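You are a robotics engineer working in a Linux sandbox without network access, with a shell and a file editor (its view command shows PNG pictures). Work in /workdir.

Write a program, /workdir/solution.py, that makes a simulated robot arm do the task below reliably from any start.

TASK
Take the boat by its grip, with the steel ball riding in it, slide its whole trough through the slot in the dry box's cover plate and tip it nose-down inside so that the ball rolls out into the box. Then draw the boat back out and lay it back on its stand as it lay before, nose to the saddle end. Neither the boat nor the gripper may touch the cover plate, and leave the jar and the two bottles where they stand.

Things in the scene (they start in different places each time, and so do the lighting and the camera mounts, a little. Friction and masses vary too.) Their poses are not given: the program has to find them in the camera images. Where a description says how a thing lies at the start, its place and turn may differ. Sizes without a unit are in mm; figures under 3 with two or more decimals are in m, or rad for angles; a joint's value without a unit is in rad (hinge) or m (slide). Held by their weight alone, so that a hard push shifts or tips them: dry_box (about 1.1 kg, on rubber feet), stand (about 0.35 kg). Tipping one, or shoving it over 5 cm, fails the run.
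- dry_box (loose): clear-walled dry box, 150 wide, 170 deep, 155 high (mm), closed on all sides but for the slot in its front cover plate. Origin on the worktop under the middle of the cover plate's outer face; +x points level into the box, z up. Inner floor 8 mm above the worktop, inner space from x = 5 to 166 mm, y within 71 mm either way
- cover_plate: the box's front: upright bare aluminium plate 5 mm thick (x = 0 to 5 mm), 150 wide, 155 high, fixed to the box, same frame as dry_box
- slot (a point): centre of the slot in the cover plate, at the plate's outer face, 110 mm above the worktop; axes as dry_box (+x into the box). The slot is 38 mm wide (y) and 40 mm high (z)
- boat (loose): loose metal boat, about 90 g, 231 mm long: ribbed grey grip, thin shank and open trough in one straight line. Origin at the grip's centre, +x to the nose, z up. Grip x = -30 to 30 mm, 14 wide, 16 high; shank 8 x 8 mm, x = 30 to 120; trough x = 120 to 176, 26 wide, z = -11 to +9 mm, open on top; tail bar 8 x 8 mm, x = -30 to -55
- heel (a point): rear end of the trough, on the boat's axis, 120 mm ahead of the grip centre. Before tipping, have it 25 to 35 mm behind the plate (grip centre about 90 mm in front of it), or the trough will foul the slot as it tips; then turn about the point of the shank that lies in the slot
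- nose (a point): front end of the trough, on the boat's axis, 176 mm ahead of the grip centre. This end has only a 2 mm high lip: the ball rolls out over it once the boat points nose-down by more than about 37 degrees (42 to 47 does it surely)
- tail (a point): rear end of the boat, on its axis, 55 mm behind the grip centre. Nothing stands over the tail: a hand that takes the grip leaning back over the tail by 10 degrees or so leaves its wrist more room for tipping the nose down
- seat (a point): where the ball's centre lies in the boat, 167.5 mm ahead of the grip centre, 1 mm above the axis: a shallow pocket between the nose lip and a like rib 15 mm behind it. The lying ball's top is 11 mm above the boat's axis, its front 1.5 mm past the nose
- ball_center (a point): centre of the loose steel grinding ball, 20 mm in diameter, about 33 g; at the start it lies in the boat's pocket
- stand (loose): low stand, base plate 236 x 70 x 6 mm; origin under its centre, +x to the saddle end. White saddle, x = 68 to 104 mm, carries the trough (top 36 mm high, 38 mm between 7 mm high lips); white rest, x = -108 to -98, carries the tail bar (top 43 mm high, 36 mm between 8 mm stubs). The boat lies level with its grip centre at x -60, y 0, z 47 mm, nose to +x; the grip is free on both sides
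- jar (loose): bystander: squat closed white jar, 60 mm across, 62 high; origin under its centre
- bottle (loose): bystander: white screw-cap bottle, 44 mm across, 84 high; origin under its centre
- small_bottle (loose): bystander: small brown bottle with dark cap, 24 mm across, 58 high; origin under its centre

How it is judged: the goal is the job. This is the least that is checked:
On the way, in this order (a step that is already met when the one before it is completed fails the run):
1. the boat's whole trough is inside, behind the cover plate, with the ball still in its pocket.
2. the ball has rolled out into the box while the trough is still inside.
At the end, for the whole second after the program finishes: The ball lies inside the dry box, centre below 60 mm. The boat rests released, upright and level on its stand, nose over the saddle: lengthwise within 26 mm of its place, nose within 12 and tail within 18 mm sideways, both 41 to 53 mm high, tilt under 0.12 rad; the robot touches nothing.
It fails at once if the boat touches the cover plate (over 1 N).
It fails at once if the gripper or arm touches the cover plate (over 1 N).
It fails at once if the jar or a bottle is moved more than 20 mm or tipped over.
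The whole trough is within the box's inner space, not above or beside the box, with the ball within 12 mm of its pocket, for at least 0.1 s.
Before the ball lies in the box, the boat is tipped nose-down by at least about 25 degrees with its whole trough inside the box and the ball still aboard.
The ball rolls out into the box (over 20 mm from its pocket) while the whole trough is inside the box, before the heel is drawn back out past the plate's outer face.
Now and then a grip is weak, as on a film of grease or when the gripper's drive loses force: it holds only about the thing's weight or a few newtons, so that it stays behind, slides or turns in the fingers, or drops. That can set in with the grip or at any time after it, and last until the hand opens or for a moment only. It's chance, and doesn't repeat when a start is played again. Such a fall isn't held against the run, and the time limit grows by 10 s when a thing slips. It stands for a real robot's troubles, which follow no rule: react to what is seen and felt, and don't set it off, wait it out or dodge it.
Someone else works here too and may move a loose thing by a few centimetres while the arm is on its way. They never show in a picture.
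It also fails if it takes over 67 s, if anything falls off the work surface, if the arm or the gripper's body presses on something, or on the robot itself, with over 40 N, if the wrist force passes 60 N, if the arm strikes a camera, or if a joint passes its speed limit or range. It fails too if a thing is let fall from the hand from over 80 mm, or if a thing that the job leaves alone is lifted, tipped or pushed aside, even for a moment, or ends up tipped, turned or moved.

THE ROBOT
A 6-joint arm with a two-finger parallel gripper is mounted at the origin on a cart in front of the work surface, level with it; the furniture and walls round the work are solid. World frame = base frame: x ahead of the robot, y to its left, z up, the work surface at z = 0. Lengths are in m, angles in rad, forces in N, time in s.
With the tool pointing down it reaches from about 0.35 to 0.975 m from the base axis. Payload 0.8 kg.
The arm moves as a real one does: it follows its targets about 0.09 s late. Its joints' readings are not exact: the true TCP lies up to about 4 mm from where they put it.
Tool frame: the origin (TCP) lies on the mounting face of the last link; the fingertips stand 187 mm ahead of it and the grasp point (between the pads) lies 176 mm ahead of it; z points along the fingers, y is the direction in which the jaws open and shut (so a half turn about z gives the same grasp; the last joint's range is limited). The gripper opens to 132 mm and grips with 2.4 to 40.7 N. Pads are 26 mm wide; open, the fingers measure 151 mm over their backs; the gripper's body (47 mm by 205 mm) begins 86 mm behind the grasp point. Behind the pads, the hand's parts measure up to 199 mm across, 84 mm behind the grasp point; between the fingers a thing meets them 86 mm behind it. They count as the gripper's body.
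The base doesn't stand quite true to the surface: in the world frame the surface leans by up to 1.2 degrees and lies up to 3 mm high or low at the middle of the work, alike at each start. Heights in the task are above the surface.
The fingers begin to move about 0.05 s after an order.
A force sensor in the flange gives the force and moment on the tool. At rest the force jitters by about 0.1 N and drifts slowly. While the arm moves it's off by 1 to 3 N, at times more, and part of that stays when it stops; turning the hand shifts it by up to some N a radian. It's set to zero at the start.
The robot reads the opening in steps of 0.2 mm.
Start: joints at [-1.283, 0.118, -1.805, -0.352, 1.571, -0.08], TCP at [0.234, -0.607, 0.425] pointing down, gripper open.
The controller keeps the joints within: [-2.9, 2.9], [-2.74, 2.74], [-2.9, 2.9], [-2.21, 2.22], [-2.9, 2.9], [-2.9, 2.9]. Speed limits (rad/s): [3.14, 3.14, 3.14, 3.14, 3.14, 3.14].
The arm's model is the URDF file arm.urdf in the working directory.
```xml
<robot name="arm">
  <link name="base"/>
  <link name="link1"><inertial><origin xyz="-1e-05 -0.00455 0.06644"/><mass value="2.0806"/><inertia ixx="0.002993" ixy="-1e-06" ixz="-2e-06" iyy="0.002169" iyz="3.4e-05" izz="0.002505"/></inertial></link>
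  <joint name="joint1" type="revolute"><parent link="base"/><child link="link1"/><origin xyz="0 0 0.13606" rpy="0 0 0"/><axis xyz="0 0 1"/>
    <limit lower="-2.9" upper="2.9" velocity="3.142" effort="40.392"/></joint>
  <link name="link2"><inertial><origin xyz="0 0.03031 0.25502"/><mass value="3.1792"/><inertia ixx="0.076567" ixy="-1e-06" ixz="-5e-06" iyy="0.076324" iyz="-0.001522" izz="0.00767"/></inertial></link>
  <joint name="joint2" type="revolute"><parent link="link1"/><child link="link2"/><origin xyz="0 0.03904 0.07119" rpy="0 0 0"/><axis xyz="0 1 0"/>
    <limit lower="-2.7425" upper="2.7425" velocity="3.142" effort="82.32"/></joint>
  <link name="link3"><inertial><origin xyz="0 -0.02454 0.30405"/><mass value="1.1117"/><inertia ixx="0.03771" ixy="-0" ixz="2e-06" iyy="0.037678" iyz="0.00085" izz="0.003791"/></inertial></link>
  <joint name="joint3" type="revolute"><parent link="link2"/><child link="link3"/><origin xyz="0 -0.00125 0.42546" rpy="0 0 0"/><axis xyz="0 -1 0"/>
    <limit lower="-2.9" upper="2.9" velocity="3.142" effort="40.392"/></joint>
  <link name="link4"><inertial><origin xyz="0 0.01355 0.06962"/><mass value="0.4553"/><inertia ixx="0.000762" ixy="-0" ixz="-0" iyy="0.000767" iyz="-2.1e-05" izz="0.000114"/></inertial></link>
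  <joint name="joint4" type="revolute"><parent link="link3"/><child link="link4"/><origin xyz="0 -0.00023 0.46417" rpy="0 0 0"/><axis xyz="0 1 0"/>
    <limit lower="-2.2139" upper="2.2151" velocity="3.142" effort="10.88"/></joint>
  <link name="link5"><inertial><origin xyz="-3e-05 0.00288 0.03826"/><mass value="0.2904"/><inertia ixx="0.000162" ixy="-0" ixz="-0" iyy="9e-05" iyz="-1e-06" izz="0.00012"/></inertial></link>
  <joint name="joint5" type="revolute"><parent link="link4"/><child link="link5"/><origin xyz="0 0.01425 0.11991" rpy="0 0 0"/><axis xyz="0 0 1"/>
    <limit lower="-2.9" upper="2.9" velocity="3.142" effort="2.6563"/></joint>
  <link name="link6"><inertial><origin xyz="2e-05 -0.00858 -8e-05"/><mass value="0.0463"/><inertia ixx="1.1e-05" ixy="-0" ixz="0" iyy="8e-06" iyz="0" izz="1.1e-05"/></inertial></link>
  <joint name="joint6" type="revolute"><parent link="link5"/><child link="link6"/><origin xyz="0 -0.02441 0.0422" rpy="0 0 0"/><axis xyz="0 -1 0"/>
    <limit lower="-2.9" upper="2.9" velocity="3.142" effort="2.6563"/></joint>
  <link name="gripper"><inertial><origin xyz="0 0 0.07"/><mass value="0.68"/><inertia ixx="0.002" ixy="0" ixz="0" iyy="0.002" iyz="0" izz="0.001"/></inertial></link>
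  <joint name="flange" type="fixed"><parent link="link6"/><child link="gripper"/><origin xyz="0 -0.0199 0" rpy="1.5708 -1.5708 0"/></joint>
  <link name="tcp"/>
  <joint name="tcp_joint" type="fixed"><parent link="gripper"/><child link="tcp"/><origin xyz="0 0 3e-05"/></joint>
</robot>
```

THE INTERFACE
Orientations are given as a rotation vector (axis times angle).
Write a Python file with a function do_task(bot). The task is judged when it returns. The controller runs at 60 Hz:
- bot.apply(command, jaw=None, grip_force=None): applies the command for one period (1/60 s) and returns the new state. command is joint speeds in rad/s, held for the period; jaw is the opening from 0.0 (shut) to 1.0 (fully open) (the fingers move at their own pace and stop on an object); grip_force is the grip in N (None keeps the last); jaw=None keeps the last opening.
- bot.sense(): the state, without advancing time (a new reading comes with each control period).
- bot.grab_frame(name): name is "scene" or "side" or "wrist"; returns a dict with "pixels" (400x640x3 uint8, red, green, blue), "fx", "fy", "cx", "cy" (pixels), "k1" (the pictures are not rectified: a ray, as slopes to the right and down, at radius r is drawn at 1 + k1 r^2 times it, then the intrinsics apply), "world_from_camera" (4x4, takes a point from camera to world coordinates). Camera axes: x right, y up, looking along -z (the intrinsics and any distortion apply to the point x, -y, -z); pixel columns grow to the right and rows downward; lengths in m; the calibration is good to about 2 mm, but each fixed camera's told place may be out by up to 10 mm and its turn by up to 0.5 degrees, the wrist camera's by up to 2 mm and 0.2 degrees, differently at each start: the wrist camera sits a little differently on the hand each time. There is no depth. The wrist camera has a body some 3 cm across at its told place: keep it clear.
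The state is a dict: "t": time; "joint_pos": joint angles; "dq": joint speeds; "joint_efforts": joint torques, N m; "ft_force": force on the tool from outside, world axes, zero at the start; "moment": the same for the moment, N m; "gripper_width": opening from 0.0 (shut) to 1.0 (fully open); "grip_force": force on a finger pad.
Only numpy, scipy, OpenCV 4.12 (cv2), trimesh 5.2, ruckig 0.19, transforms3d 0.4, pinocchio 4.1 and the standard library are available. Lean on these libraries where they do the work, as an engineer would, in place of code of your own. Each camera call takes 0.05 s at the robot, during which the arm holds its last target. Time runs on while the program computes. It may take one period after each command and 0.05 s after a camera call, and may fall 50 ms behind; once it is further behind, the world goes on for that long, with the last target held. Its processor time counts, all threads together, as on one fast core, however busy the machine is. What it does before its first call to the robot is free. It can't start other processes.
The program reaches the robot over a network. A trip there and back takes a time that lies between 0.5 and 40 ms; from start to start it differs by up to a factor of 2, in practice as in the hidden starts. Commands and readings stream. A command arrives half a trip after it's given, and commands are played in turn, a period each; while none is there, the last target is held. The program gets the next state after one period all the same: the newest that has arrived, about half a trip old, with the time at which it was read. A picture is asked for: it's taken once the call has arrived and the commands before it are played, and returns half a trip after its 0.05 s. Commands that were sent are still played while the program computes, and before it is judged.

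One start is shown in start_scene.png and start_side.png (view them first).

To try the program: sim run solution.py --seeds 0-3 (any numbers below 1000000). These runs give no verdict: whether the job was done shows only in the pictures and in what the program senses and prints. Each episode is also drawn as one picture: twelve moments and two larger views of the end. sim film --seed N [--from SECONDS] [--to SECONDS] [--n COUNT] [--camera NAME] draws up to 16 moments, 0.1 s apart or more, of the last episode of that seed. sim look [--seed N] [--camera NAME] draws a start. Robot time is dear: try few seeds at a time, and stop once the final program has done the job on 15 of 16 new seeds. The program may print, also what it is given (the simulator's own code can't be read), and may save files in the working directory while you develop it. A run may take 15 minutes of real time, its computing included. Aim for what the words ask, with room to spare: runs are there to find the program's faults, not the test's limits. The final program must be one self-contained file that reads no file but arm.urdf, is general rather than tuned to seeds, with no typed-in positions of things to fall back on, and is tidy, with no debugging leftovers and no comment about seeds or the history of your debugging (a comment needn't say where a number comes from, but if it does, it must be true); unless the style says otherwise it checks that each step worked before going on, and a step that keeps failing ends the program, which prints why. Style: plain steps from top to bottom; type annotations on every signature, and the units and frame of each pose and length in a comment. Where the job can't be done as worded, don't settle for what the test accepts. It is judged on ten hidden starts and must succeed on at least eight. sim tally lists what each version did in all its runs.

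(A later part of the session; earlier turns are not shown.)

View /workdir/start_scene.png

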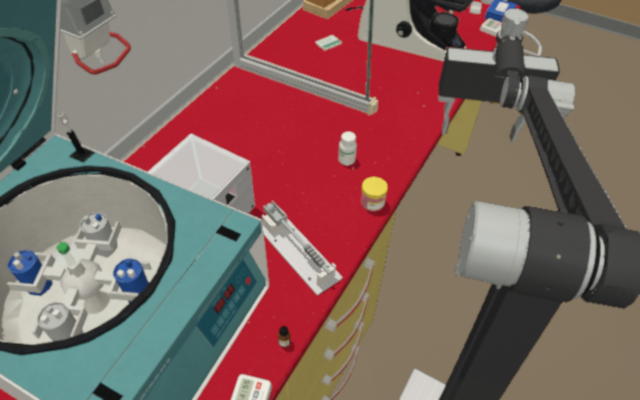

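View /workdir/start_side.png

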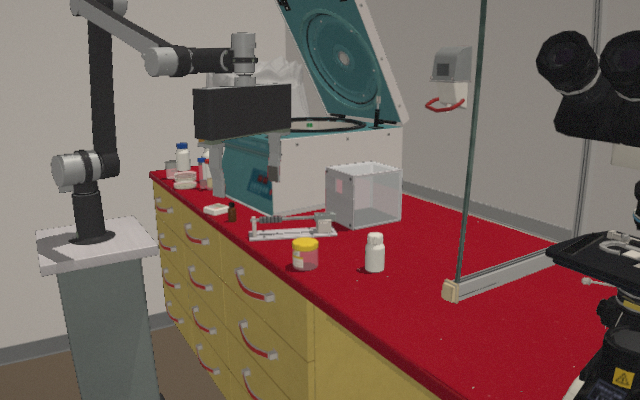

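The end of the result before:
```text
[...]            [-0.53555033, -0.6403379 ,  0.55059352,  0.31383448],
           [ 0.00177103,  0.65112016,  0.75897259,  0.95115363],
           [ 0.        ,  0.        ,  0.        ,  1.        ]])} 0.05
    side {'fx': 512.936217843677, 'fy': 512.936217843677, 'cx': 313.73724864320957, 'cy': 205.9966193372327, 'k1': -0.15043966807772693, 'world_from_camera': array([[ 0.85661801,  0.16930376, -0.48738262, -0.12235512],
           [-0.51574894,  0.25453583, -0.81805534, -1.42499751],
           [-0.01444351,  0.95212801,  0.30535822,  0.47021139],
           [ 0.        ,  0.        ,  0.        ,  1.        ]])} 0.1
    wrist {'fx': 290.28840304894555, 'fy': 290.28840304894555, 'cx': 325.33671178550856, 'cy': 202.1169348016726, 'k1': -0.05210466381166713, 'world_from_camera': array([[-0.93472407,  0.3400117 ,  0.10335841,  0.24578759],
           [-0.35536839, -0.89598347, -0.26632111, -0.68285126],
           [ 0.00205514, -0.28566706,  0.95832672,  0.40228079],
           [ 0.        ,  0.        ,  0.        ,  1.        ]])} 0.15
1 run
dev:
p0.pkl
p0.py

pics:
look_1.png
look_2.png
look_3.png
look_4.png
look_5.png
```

```bash
cd /workdir; cat > dev/k.py <<'E'
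import numpy as np, pinocchio as pin, pickle, cv2
np.set_printoptions(precision=4,suppress=True,linewidth=160)
M=pin.buildModelFromUrdf('/workdir/arm.urdf'); D=M.createData(); F=M.getFrameId('tcp')
def fk(q):
    pin.framesForwardKinematics(M,D,np.array(q,float)); return D.oMf[F].homogeneous.copy()
def ray(f,u,v):
    d=np.array([(u-f['cx'])/f['fx'],(v-f['cy'])/f['fy']]); x=d.copy()
    for i in range(20): x=d/(1+f['k1']*x@x) if False else d/(1+f['k1']*(x@x))
    T=f['world_from_camera']; return T[:3,3],T[:3,:3]@np.array([x[0],-x[1],-1])
def onz(f,u,v,z=0):
    o,d=ray(f,u,v); return o+d*(z-o[2])/d[2]
def tri(*a):
    A=np.zeros((3,3));b=np.zeros(3)
    for f,u,v in a:
        o,d=ray(f,u,v); d/=np.linalg.norm(d); P=np.eye(3)-np.outer(d,d); A+=P;b+=P@o
    return np.linalg.solve(A,b)
E
cat > dev/a.py <<'E'
from k import *
o=pickle.load(open('/workdir/dev/p0.pkl','rb'))
T=fk(o['s']['joint_pos']); print(T); print(np.linalg.inv(T)@o['wrist']['world_from_camera'])
for i in range(1,7): print(i,D.oMi[i].translation)
f=o['scene']
for n,u,v,z in [('stand nose',295,200,0),('stand tail',373,262,0),('box fl',272,158,.155),('box b',215,130,.155),('jar',393,162,.062),('bottle',356,141,.084),('small',275,328,.058),('edge',300,390,0),('edge',440,150,0),('screen',388,105,0),('screen',252,58,0),('cf',278,212,.25),('cf',281,280,0),('cf',70,125,.25)]:
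    print(n,onz(f,u,v,z))
cv2.imwrite('/workdir/pics/a.png',np.vstack([cv2.resize(o[n]['pixels'][:,:,::-1],None,fx=2,fy=2,interpolation=cv2.INTER_CUBIC) for n in ['scene','side']]))
E
python3 dev/a.py
```

View /workdir/pics/a.png

```text
[[ 0.3549 -0.9349 -0.0071  0.2302]
 [-0.9348 -0.355   0.0145 -0.607 ]
 [-0.0161  0.0015 -0.9999  0.4224]
 [ 0.      0.      0.      1.    ]]
[[ 0.0004  0.9628  0.2702  0.0768]
 [ 1.     -0.0002 -0.0007  0.0123]
 [-0.0006  0.2702 -0.9628  0.0189]
 [ 0.      0.      0.      1.    ]]
1 [0.     0.     0.1361]
2 [0.0375 0.0109 0.2072]
3 [ 0.0503 -0.0376  0.6297]
4 [ 0.1716 -0.456   0.4693]
5 [ 0.2187 -0.5671  0.4674]
6 [ 0.2303 -0.6073  0.4423]
stand nose [ 0.5933 -0.3616  0.    ]
stand tail [ 0.3542 -0.3041 -0.    ]
box fl [ 0.6261 -0.3244  0.155 ]
box b [ 0.7856 -0.3289  0.155 ]
jar [ 0.4317 -0.5429  0.062 ]
bottle [ 0.5312 -0.5378  0.084 ]
small [ 0.4271 -0.0383  0.058 ]
edge [0.337  0.0166 0.    ]
edge [ 0.3675 -0.7086  0.    ]
screen [ 0.5636 -0.8     0.    ]
screen [ 1.0235 -0.7781  0.    ]
cf [ 0.4849 -0.1455  0.25  ]
cf [ 0.4973 -0.1594  0.    ]
cf [ 0.9675 -0.107   0.25  ]
```

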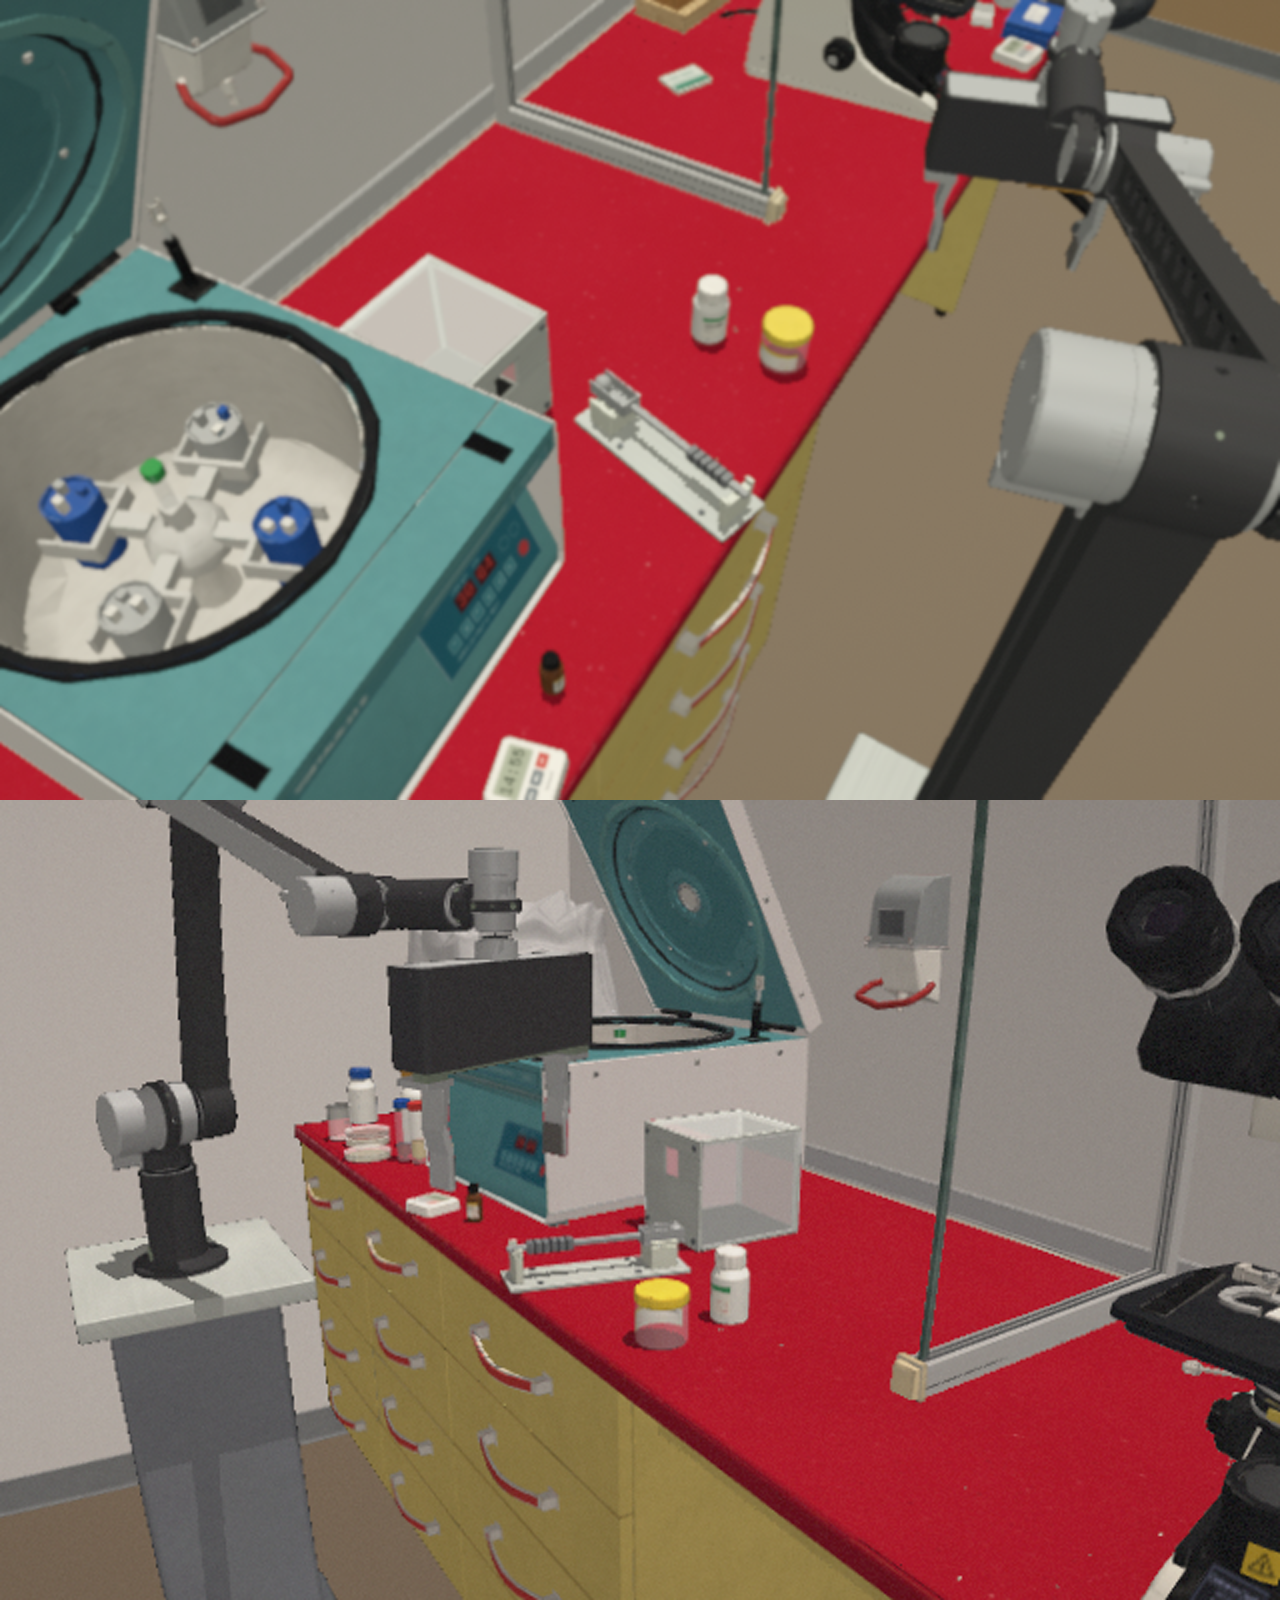

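```bash
cd /workdir; cat > dev/p1.py <<'E'
import numpy as np, pickle, pinocchio as pin
from scipy.spatial.transform import Rotation as R
M=pin.buildModelFromUrdf('arm.urdf'); D=M.createData(); F=M.getFrameId('tcp')
def fk(q):
    pin.framesForwardKinematics(M,D,q); return D.oMf[F].homogeneous.copy()
def ik(T,q):
    q=q.copy()
    for i in range(100):
        e=pin.log6(pin.SE3(np.linalg.inv(fk(q))@T)).vector
        if np.linalg.norm(e)<1e-6: break
        d=np.linalg.solve(pin.computeFrameJacobian(M,D,q,F),e); q+=d*min(1,.3/abs(d).max())
    return q
def hand(p,yaw,lean):
    T=np.eye(4); T[:3,:3]=R.from_euler('ZY',[yaw,-lean],degrees=True).as_matrix()@np.diag([1,-1,-1.]); T[:3,3]=np.array(p)-T[:3,2]*.176; return T
def do_task(bot):
    q=bot.sense()['joint_pos'].copy(); out=[]; log=[]
    for p,yaw,lean in [((.42,-.36,.30),-10,25),((.45,-.36,.25),-10,45),((.42,-.33,.20),-13,25),((.41,-.32,.12),-13,28),((.42,-.40,.16),20,35),((.44,-.30,.14),0,35)]:
        g=ik(hand(p,yaw,lean),q); print(g.round(2)); n=int(60*max(1,abs(g-q).max()*1.8)); q0=q.copy()
        for i in range(1,n+1):
            s=i/n; s=s**3*(10-15*s+6*s*s); t=q0+s*(g-q0); st=bot.apply((t-q)*60); q=t; log.append((q,st))
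        for i in range(25): st=bot.apply(np.zeros(6)); log.append((q,st))
        f=bot.grab_frame('wrist'); f['s']=st; f['q']=q; f['side']=bot.grab_frame('side'); f['scene']=bot.grab_frame('scene'); out.append(f)
        print((st['joint_pos']-q).round(4), st['ft_force'].round(2), st['moment'].round(3)); print((np.linalg.inv(fk(st['joint_pos']))@f['world_from_camera'])[:3].round(4).ravel())
    pickle.dump((out,log),open('/workdir/dev/p1.pkl','wb'))
E
sim run dev/p1.py --seeds 1; cat > dev/a.py <<'E'
from k import *
o,l=pickle.load(open('/workdir/dev/p1.pkl','rb'))
im=[f['pixels'][:,:,::-1] for f in o]
cv2.imwrite('/workdir/pics/a.png',np.vstack([np.hstack(im[i:i+2]) for i in (0,2,4)]))
E
python3 dev/a.py
```

View /workdir/pics/a.png

```text
seed 1: ran (11.52 s)
  peaks (forces smoothed over 0.04 s; joint_speed as a share of its limit): {'wrist_N': 2.22, 'joint_speed': 0.35}
  printed:
    [-0.92 -0.27 -2.21 -0.71  1.86 -0.69]
    [ 0.0069 -0.0029  0.0018 -0.0136  0.0015 -0.0011] [-0.17  6.99  3.08] [0.01  0.196 0.103]
    [ 4.000e-04  9.627e-01  2.707e-01  7.670e-02  1.000e+00 -4.000e-04
     -1.000e-04  1.220e-02 -0.000e+00  2.707e-01 -9.627e-01  1.930e-02]
    [-0.96 -0.06 -2.39 -1.38  2.09 -0.62]
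    [ 0.0019 -0.0003  0.0012 -0.0149  0.0022  0.0003] [-2.75  7.73  3.17] [0.002 0.334 0.082]
    [ 4.000e-04  9.627e-01  2.707e-01  7.670e-02  1.000e+00 -4.000e-04
     -1.000e-04  1.220e-02 -0.000e+00  2.707e-01 -9.627e-01  1.930e-02]
    [-0.87 -0.17 -2.4  -1.02  1.83 -0.6 ]
    [ 0.0087  0.0001  0.0003 -0.0148  0.0032  0.0004] [0.43 6.87 2.99] [0.022 0.201 0.107]
    [ 4.000e-04  9.627e-01  2.707e-01  7.670e-02  1.000e+00 -4.000e-04
     -1.000e-04  1.220e-02 -0.000e+00  2.707e-01 -9.627e-01  1.930e-02]
    [-0.89  0.02 -2.51 -1.36  1.86 -0.6 ]
    [ 0.0022 -0.0006  0.0013 -0.0145  0.0027  0.0006] [-0.81  7.55  2.86] [0.035 0.218 0.107]
    [ 4.000e-04  9.627e-01  2.707e-01  7.670e-02  1.000e+00 -4.000e-04
     -1.000e-04  1.220e-02 -0.000e+00  2.707e-01 -9.627e-01  1.930e-02]
    [-1.07  0.06 -2.24 -0.83  2.17 -1.39]
    [ 0.0054  0.      0.0002 -0.0148  0.002   0.0003] [-2.8   8.77  2.82] [-0.142  0.25   0.145]
    [ 4.000e-04  9.627e-01  2.707e-01  7.670e-02  1.000e+00 -4.000e-04
     -1.000e-04  1.220e-02 -0.000e+00  2.707e-01 -9.627e-01  1.930e-02]
    [-0.88  0.03 -2.49 -1.37  2.03 -0.78]
    [ 0.0077  0.0002  0.0021 -0.0144  0.0035  0.002 ] [-1.43  7.73  2.78] [-0.041  0.282  0.119]
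    [ 4.000e-04  9.627e-01  2.707e-01  7.670e-02  1.000e+00 -4.000e-04
     -1.000e-04  1.220e-02 -0.000e+00  2.707e-01 -9.627e-01  1.930e-02]
seed 1 drawn, picture: /workdir/pics/film_2_1.png
1 run
```

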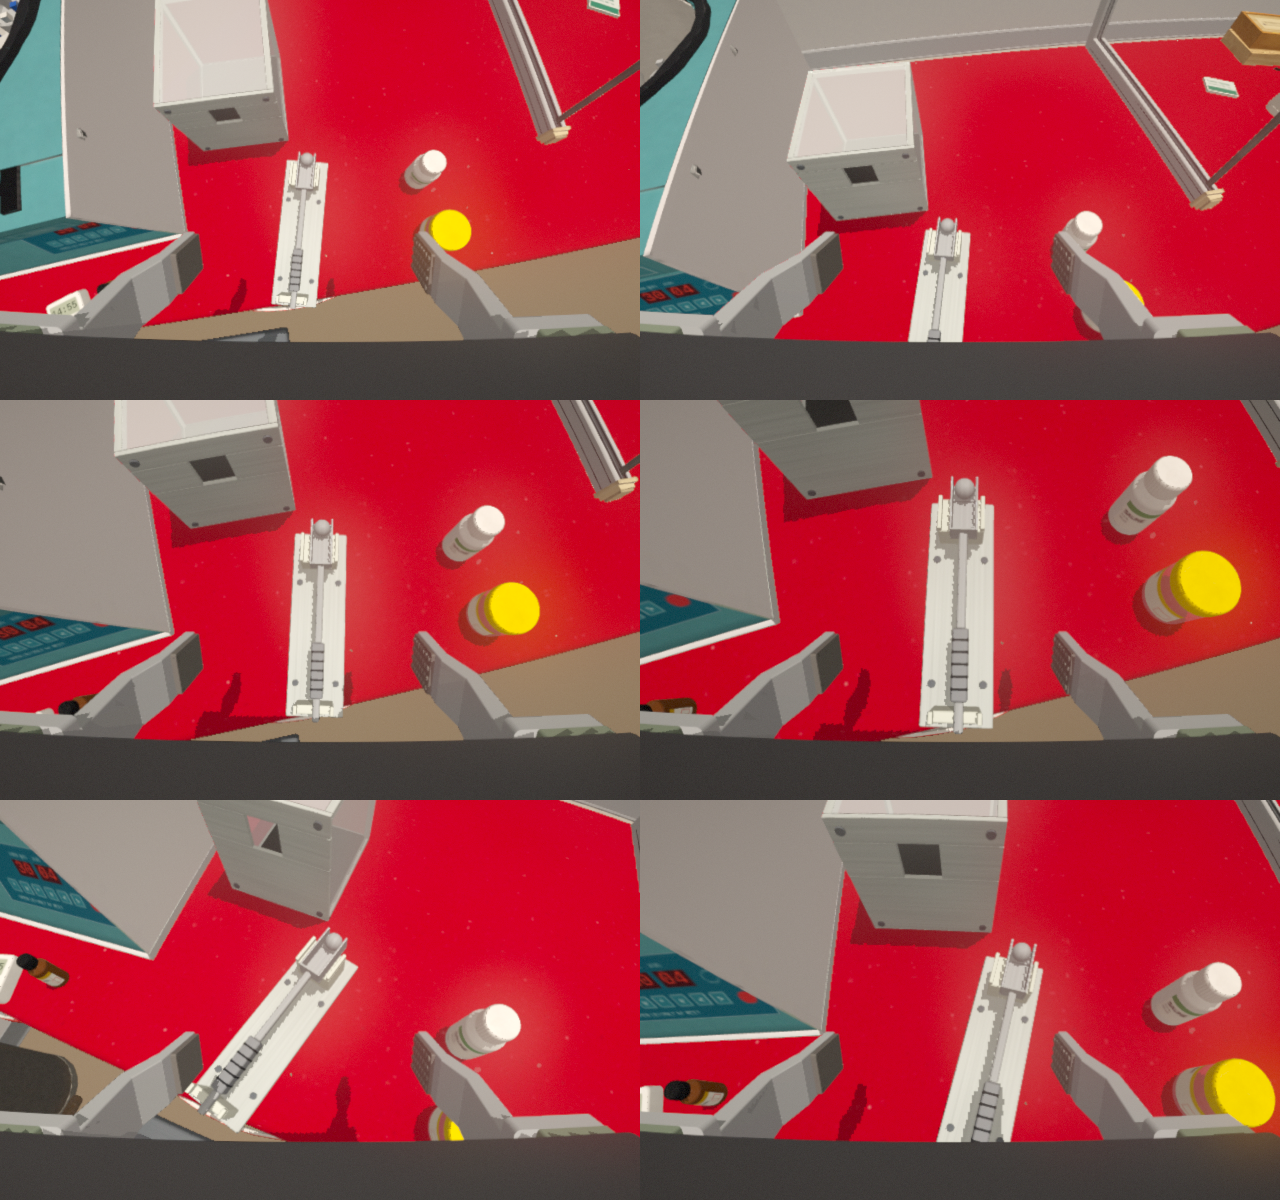

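```bash
cd /workdir; cat > dev/a.py <<'E'
from k import *
o,l=pickle.load(open('/workdir/dev/p1.pkl','rb'))
for q,s in l[:200:5]+l[200::14]: print(round(s['t'],2),(s['joint_pos']-q)*1000,s['ft_force'].round(1),s['moment'].round(3))
z=lambda a,k:cv2.resize(a[:,:,::-1],None,fx=k,fy=k,interpolation=cv2.INTER_CUBIC)
a=z(o[3]['pixels'][60:340,260:380],4); b=z(o[5]['pixels'][0:280,170:420],4)
cv2.imwrite('/workdir/pics/a.png',np.hstack([a,b]))
E
python3 dev/a.py
```

View /workdir/pics/a.png

View /workdir/pics/film_2_1.png

```text
0.02 [-0.0447 -0.0257  0.0963 -0.0008  0.1133  0.0213] [ 0.3 -0.5 -0. ] [-0.004 -0.011 -0.002]
0.1 [-2.465   2.1635  2.8908  2.4249 -2.3494  4.0055] [ 0.2 -0.1 -0. ] [-0.008  0.001  0.001]
0.18 [-11.4905  10.5932  13.5794   7.8245 -13.6431  16.7625] [-0.3  0.7 -1.8] [-0.002  0.104  0.006]
0.27 [-22.3623  21.1062  32.9892  10.7831 -18.7463  37.2247] [-0.1  0.2 -0. ] [-0.07   0.061  0.005]
0.35 [-32.5833  31.8983  46.9308  22.3895 -26.3159  55.6098] [0.  0.  0.9] [-0.043  0.056  0.013]
0.43 [-41.9076  42.5387  56.3444  33.9179 -34.9047  72.3195] [ 0.1  0.2 -0. ] [-0.026  0.086  0.005]
0.52 [-47.3539  48.8029  64.4816  39.8222 -39.0174  83.3363] [-0.7  2.5  1.7] [-0.001  0.067 -0.002]
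0.6 [-48.596   50.3467  67.7582  42.4202 -40.5833  87.7302] [1.6 3.4 0.9] [0.039 0.074 0.054]
0.68 [-44.1374  47.3865  65.3648  41.0213 -40.0163  84.5786] [0.6 4.5 0.5] [0.039 0.106 0.054]
0.77 [-29.4787  40.0158  58.4292  35.0317 -35.9231  73.0404] [1.3 6.  1.9] [0.036 0.128 0.081]
0.85 [-17.0501  29.1057  47.4625  25.6253  -8.8559  48.2863] [1.3 6.9 2.6] [ 0.188 -0.003  0.158]
0.93 [ -7.8539  16.7529  34.7595  14.8657 -18.2944  29.7441] [-0.9  7.1  1.8] [0.096 0.153 0.13 ]
1.02 [ 5.083   5.1193 22.2843  4.2945 -3.9938 12.094 ] [0.9 7.6 2.9] [0.162 0.117 0.166]
1.1 [10.4929 -2.1098 13.4027 -6.2013 -4.7794  1.8417] [-0.3  6.9  2.4] [0.058 0.19  0.118]
1.18 [11.0754 -2.8225  7.9152 -9.5382 -1.4544 -1.6236] [-0.2  7.8  2.8] [0.036 0.181 0.123]
1.27 [  9.6206  -2.7845   4.7693 -11.0957  -0.3446  -1.8151] [0.1 7.3 3. ] [0.036 0.195 0.117]
1.35 [  8.8945  -2.8833   3.8947 -12.9466   0.6824  -1.8739] [0.  6.9 3.4] [0.014 0.177 0.106]
1.43 [  7.9211  -2.8514   2.6738 -13.1846   0.8432  -1.8857] [0.3 7.5 2.7] [0.012 0.196 0.116]
1.52 [  6.9492  -2.8503   1.8438 -13.605    1.4759  -1.1173] [-0.2  7.   3.1] [0.01  0.196 0.103]
1.75 [  5.4999  -3.2719   1.7048 -12.6753   1.6015  -0.4395] [-0.   7.2  2.9] [0.016 0.203 0.108]
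1.83 [ 5.8641 -5.3427  4.2345 -4.3806 -1.2317 -1.2509] [-0.9  7.1  2.9] [0.017 0.207 0.107]
1.92 [ 6.732  -9.3382  8.3085  9.6747 -5.9727 -2.8372] [-0.4  6.9  3.5] [0.012 0.196 0.103]
2.0 [  7.798  -14.2246  12.9046  26.5811 -11.9759  -4.7989] [-0.3  7.5  3.5] [0.013 0.198 0.115]
2.08 [  8.8238 -19.0985  17.306   43.0814 -18.0046  -6.7457] [-0.5  8.3  2.5] [0.017 0.228 0.111]
2.17 [  9.6274 -23.0473  20.9117  56.5001 -23.0538  -8.3399] [-0.8  7.9  2.1] [0.008 0.235 0.102]
2.25 [ 10.088  -25.4036  23.0481  65.2013 -26.567   -9.3397] [-0.1  8.5  2.9] [0.004 0.248 0.121]
2.33 [ 10.1732 -25.9004  23.5623  67.9316 -27.9702  -9.6376] [-1.1  7.2  3.3] [0.003 0.269 0.099]
2.42 [  9.8691 -24.4604  22.4019  64.3398 -27.1428  -9.2102] [-2.   6.9  4.1] [-0.     0.272  0.085]
2.5 [  9.1107 -21.2496  19.6887  54.8648 -24.1081  -8.0845] [-2.3  7.9  2.9] [0.    0.306 0.094]
2.58 [  7.7265 -16.6732  15.7892  40.669  -19.3496  -6.4248] [-2.1  8.1  3. ] [0.005 0.322 0.096]
2.67 [  5.6437 -11.3405  11.2334  23.7338 -13.5826  -4.4356] [-2.9  7.3  3.5] [0.012 0.329 0.075]
2.75 [ 3.034  -6.0875  6.7871  6.7639 -7.7709 -2.4354] [-2.5  7.6  3. ] [0.01  0.349 0.095]
2.83 [ 0.1717 -2.0549  3.3503 -6.8395 -2.4214 -0.7636] [-2.9  8.3  3.1] [0.002 0.34  0.1  ]
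2.92 [ -2.3256  -0.445    2.0097 -13.3012   0.4275   0.0428] [-3.3  7.7  3. ] [0.008 0.336 0.078]
3.0 [ -3.4147  -0.3254   1.9406 -14.7677  -0.0583   0.2098] [-3.6  7.4  3.4] [-0.022  0.345  0.055]
3.08 [ -2.2431  -0.359    1.6071 -14.8811   2.1246   0.285 ] [-2.9  7.8  3.5] [-0.009  0.329  0.083]
3.17 [ -0.644   -0.3423   1.3739 -14.903    1.9331   0.2536] [-2.9  7.8  3.2] [-0.007  0.341  0.079]
3.25 [  1.2341  -0.3366   1.2288 -14.934    2.1901   0.2548] [-2.2  7.8  2.8] [0.002 0.335 0.085]
3.49 [  4.7555  -0.2112   0.9999 -15.35     2.644    0.5022] [-2.9  7.7  3.1] [-0.     0.332  0.088]
3.58 [  3.8753   1.7001   1.0496 -21.8342   7.1617   0.139 ] [-2.5  8.1  3.1] [-0.015  0.333  0.092]
3.66 [  1.5166   7.1121   1.6991 -33.7688  16.9664  -0.6024] [-3.1  7.7  3.2] [-0.014  0.292  0.087]
3.89 [ -6.7987  19.815    1.4396 -64.0369  39.6267  -2.2527] [-2.2  7.1  4.2] [-0.02   0.277  0.086]
4.12 [ -5.8262  18.9432   0.8187 -61.9685  40.2556  -2.1291] [-1.   6.2  3. ] [0.019 0.248 0.09 ]
4.36 [  4.3265   8.5098   0.2066 -28.3552  16.2585  -0.3149] [0.1 7.2 2. ] [0.038 0.226 0.111]
4.59 [  9.8918   1.8537   0.2335 -15.0303   3.817    0.4029] [-0.1  6.4  2.2] [0.025 0.214 0.095]
4.83 [  9.1303   0.2011   0.2616 -14.6979   3.2123   0.372 ] [0.3 7.3 2.7] [0.022 0.196 0.107]
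5.21 [  6.1779 -11.047    6.2107   1.266    0.852    0.665 ] [0.6 7.7 2.8] [0.034 0.215 0.121]
5.44 [  7.429  -30.281   17.2663  31.9192  -3.622    2.1139] [0.  6.8 3.2] [0.018 0.197 0.098]
5.67 [  7.2023 -30.1455  17.3631  34.0842  -4.4291   2.3375] [0.1 7.9 2.9] [0.024 0.21  0.115]
5.91 [  3.7904 -12.0908   6.7215   3.0607  -1.2914   1.749 ] [-0.7  8.2  2.5] [0.03  0.24  0.115]
6.14 [  0.782   -2.2181   2.1868 -14.1484   3.5138   0.8764] [-0.7  7.4  2.4] [0.048 0.206 0.113]
6.38 [  1.5615  -0.7421   1.3983 -14.4489   2.5579   0.6136] [-1.4  7.1  2.4] [0.034 0.225 0.094]
6.76 [  7.9461  -0.6369  -3.6913 -23.8462  -1.7645   9.9969] [-0.4  6.8  3.1] [0.017 0.222 0.087]
6.99 [ 27.0931  -2.1368 -25.3537 -48.2136 -16.6113  48.7295] [-0.1  7.4  2.7] [0.013 0.226 0.108]
7.22 [ 38.3923  -3.4015 -36.0184 -68.8888 -30.1972  79.686 ] [-0.7  7.5  1.6] [-0.025  0.23   0.124]
7.46 [ 38.3124  -3.2715 -35.8626 -69.1286 -32.4297  78.5322] [-1.1  8.2  3.1] [-0.082  0.229  0.144]
7.69 [ 25.9957  -1.8984 -25.1163 -48.8242 -21.6693  47.7691] [-2.   8.7  2.5] [-0.134  0.236  0.155]
7.92 [ 12.4198  -0.1987 -11.4798 -22.3507  -7.9841   9.6092] [-3.   7.9  2.4] [-0.159  0.277  0.142]
8.16 [  6.8703  -0.0042  -2.3834 -15.2621   0.7971   0.3255] [-1.8  9.3  2.7] [-0.153  0.246  0.154]
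8.39 [  5.4027   0.0135   0.1116 -14.8188   1.8904   0.2988] [-2.8  8.4  2.9] [-0.138  0.246  0.146]
8.78 [ -4.9716   1.8361  14.8217   8.3883   7.941  -21.9662] [-2.9  9.5  2. ] [-0.143  0.3    0.17 ]
9.02 [-21.7752   9.5715  41.3811  50.544   21.0674 -70.4057] [-2.7  6.4  2. ] [-0.124  0.272  0.106]
9.25 [-23.267   10.683   44.7571  57.5567  25.7762 -77.9884] [-1.7  8.2  3.2] [-0.08   0.258  0.129]
9.48 [  1.3267   8.286   26.4387  19.895   16.8869 -28.7775] [-1.6  7.7  2.5] [-0.038  0.278  0.103]
9.72 [ 10.3547   4.4773   8.8121 -12.3409   8.8197   3.2308] [-1.5  8.5  3.5] [-0.011  0.241  0.156]
9.95 [  9.0013   0.9878   3.242  -14.2225   4.3091   3.1433] [-2.2  7.5  2.4] [-0.029  0.277  0.115]
```

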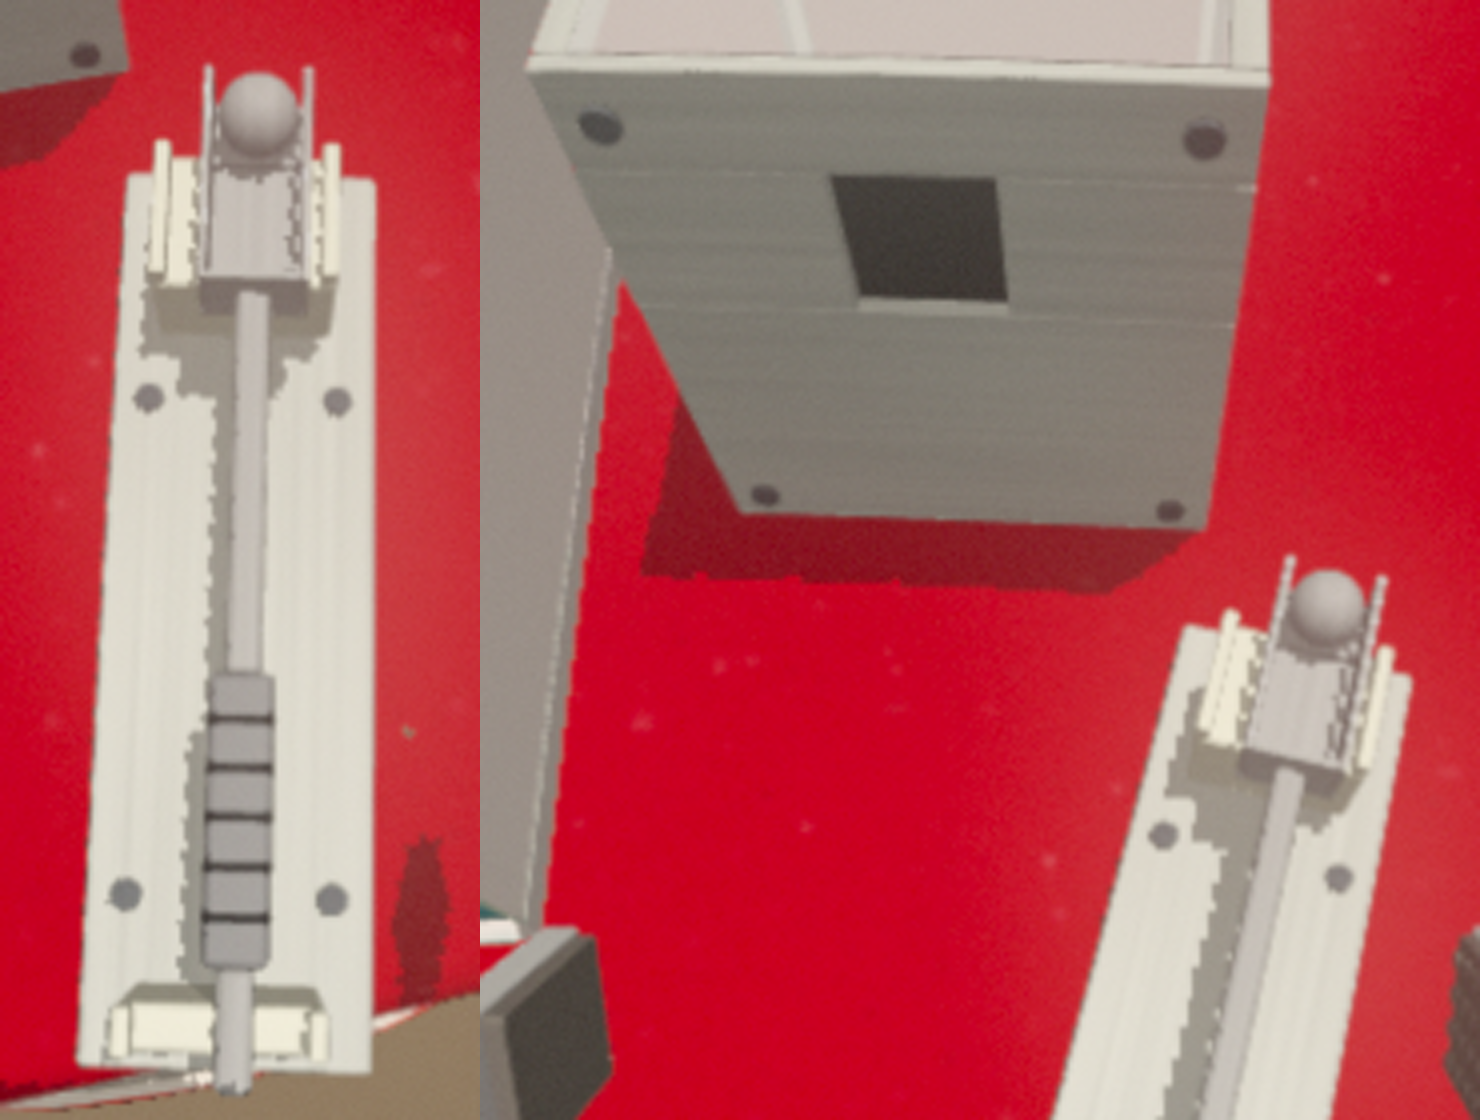

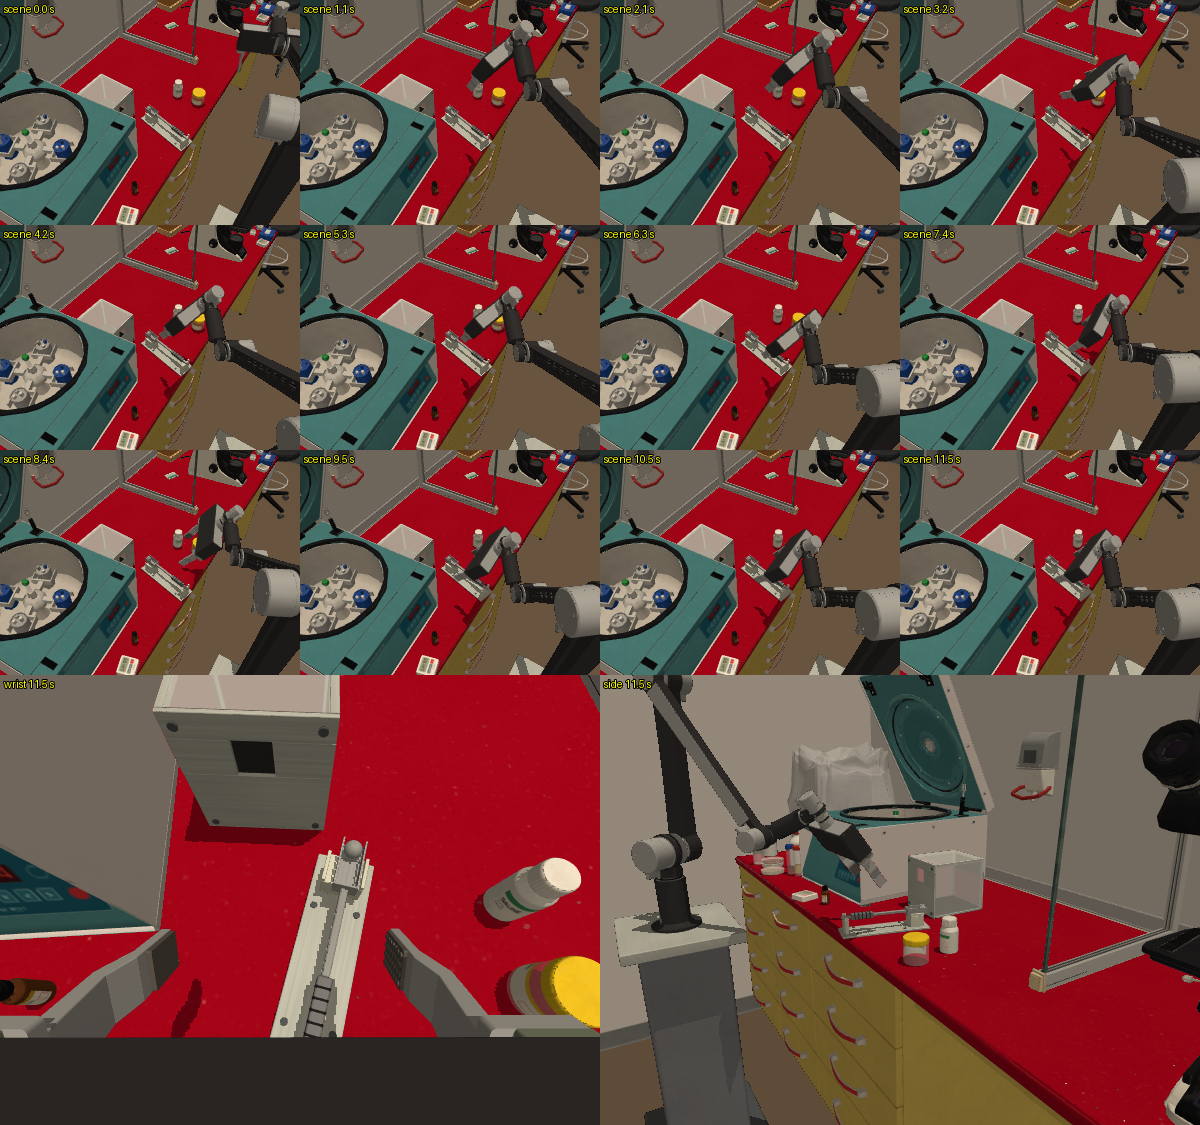

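```bash
cd /workdir; cat > dev/a.py <<'E'
from k import *
o,l=pickle.load(open('/workdir/dev/p1.pkl','rb'))
q0=np.array([-1.283, 0.118, -1.805, -0.352, 1.571, -0.08])
off=q0-np.array([-1.28808186,  0.11820518, -1.80554484, -0.33703904,  1.56802519,-0.08017294])
Q=np.array([q for q,s in l])+off; Y=np.array([s['joint_pos'] for q,s in l]); t=np.array([s['t'] for q,s in l]); E=np.array([s['joint_efforts']-pin.computeGeneralizedGravity(M,D,s['joint_pos']) for q,s in l])
for j in range(6):
    r=[np.std(Y[:,j]-np.interp(t-d,t,Q[:,j])) for d in np.arange(0,.15,.005)]; print(j,np.argmin(r)*.005,min(r))
W=1500;img=np.full((6*200,W,3),255,np.uint8)
for j in range(6):
    e=(Y[:,j]-np.interp(t-.07,t,Q[:,j]))*1000
    for y,c in [(e*8,(0,0,255)),(np.gradient(Q[:,j])*60*80,(255,0,0)),(E[:,j]/abs(E[:,j]).max()*80,(0,160,0)),(0*e,(0,0,0))]:
        cv2.polylines(img,[np.c_[t/t[-1]*W,j*200+100-y].astype(np.int32)],False,c)
    print(abs(E[:,j]).max())
cv2.imwrite('/workdir/pics/a.png',img)
a=lambda i,u,v:(o[i],u,v)
b5=lambda u,v:(o[5],170+(u-480+.5)/4-.5,(v+.5)/4-.5)
print('screws',tri(b5(600,127),a(2,135,64),a(1,163,162)),tri(b5(1204,141),a(2,268,40),a(1,267,155)),tri(b5(764,495),a(2,195,124),a(3,171,93)),tri(b5(1170,511),a(2,284,106),a(3,281,74)))
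print('cf top corner',tri(a(0,67,217),a(1,6,255),(o[0]['scene'],278,212)),'bottom',tri(a(0,185,238),a(2,172,234),a(3,137,222),a(5,183,231)))
print('cf top far',tri((o[0]['scene'],70,125),(o[0]['side'],403,119)), tri((o[0]['scene'],278,212),(o[0]['side'],273,140)))
E
python3 dev/a.py
```

View /workdir/pics/a.png

```text
0 0.09 0.004861123893341165
1 0.085 0.0030554161246875407
2 0.105 0.003505042829972011
3 0.085 0.0038128898381180262
4 0.09 0.0032178150868987787
5 0.08 0.0016140378639491598
3.8488883511056753
8.650618582073818
5.079360438211994
1.0178994970440178
0.3708774032077603
0.1380181127177791
screws [ 0.6417 -0.1988  0.133 ] [ 0.6274 -0.3305  0.1409] [ 0.6299 -0.2042  0.0116] [ 0.6332 -0.3301  0.0018]
cf top corner [ 0.4902 -0.1538  0.2372] bottom [ 0.4831 -0.1669  0.0342]
cf top far [ 1.001  -0.1241  0.2241] [ 0.5005 -0.1674  0.2153]
```

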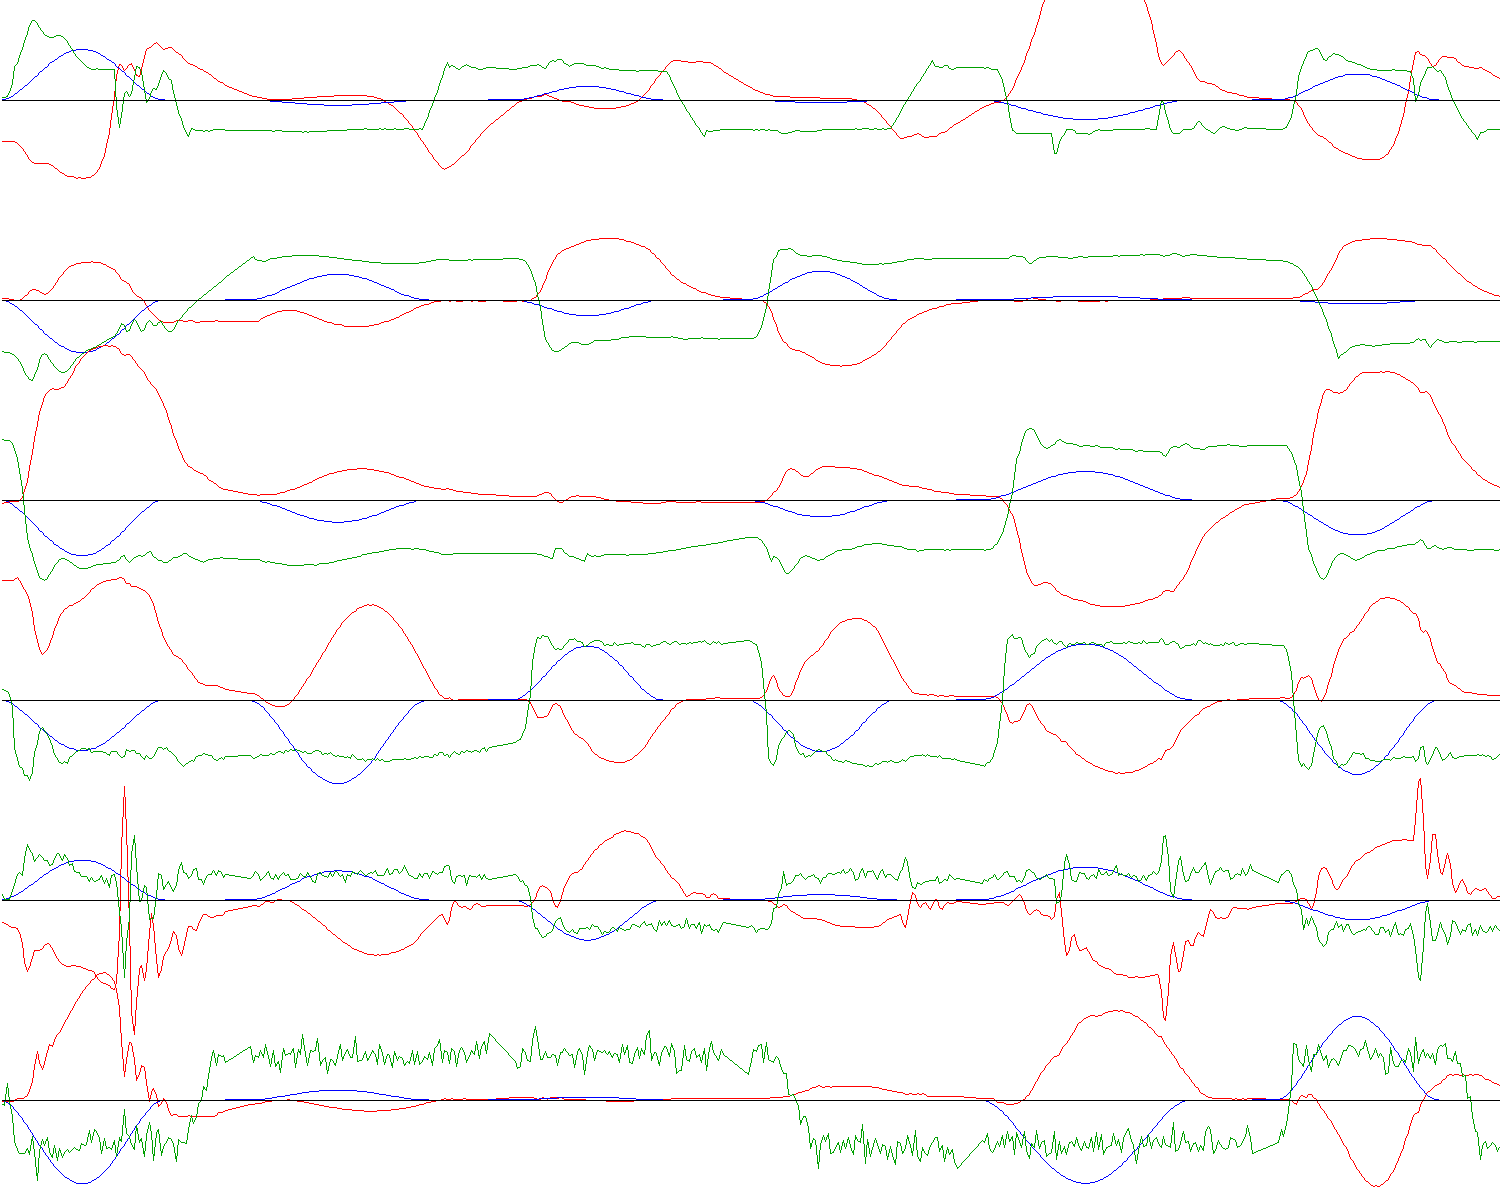

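```bash
cd /workdir; cat > dev/a.py <<'E'
from k import *
from scipy.optimize import least_squares
from scipy.spatial.transform import Rotation as R
o,l=pickle.load(open('/workdir/dev/p1.pkl','rb'))
def proj(f,P):
    c=(np.atleast_2d(P)-f['world_from_camera'][:3,3])@f['world_from_camera'][:3,:3]; x=np.c_[c[:,0],-c[:,1]]/-c[:,2:]
    return x*(1+f['k1']*(x*x).sum(1,keepdims=True))*f['fx']+[f['cx'],f['cy']]
def dot(f,uv,r=7):
    g=f['pixels'][:,:,1]; bh=cv2.morphologyEx(g,cv2.MORPH_BLACKHAT,np.ones((11,11),np.uint8)).astype(np.float32)
    u,v=np.round(uv).astype(int)
    if not(r<u<640-r and r<v<335): return None
    p=cv2.GaussianBlur(bh,(0,0),1.2)[v-r:v+r+1,u-r:u+r+1]
    if p.max()<15: return None
    j,i=np.unravel_index(p.argmax(),p.shape); u+=i-r;v+=j-r; r=5
    w=np.clip(bh[v-r:v+r+1,u-r:u+r+1]-.4*p.max(),0,None); yy,xx=np.mgrid[-r:r+1,-r:r+1]
    return np.array([u+(w*xx).sum()/w.sum(),v+(w*yy).sum()/w.sum()])
P=[[0.636,-0.2,.14],[.632,-.328,.14],[.636,-.2,.01],[.632,-.329,.008]]+[onz(o[3],260+u/4,60+v/4,.004) for u,v in [(148,397),(337,401),(125,893),(331,899)]]
for p in P:
    ob=[(f,dot(f,proj(f,p)[0])) for f in o]; ob=[(i,f,d) for i,(f,d) in enumerate(ob) if d is not None]
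    r=least_squares(lambda x:np.concatenate([proj(f,x)[0]-d for i,f,d in ob]),p,loss='soft_l1')
    print(r.x,[i for i,f,d in ob],r.fun.round(1))
E
python3 dev/a.py
```

```text
[ 0.6307 -0.2027  0.1417] [0, 1, 2, 5] [ 0.8  0.1 -0.3 -0.5 -0.   0.  -0.2  0.2]
[ 0.6258 -0.3299  0.1423] [0, 1, 2, 4, 5] [-0.  -0.3  0.4 -0.4  0.5  0.3 -0.3 -0.7 -0.3  0.5]
[ 0.6318 -0.2034  0.0083] [0, 1, 2, 3, 4, 5] [-0.2 -0.2  0.  -0.4  0.2  0.1  0.7  0.4 -0.4 -0.7 -0.2  0.1]
[ 0.626  -0.3308  0.0103] [0, 1, 2, 3, 4, 5] [-0.2 -0.1  0.1 -0.4  0.2  0.1  0.4  0.4 -0.2 -0.4 -0.1  0.1]
[ 0.5219 -0.3278  0.0034] [0, 1, 2, 3, 4, 5] [-0.2 -0.1  0.2 -0.3  0.1 -0.   0.5  0.3 -0.2 -0.3 -0.3  0.1]
[ 0.5092 -0.3769  0.0047] [0, 1, 2, 3, 4, 5] [ 0.  -0.3  0.3 -0.4  0.2  0.1  0.3  0.3 -0.3 -0.3 -0.3  0.1]
[ 0.3962 -0.2961  0.0039] [0, 2, 3, 4, 5] [ 0.   0.1  0.2 -0.   0.4  0.1 -0.1 -0.1 -0.4 -0.2]
[ 0.3836 -0.3449  0.0013] [0, 2, 3, 4] [ 0.2  0.  -0.   0.  -0.   0.1  0.  -0.1]
```

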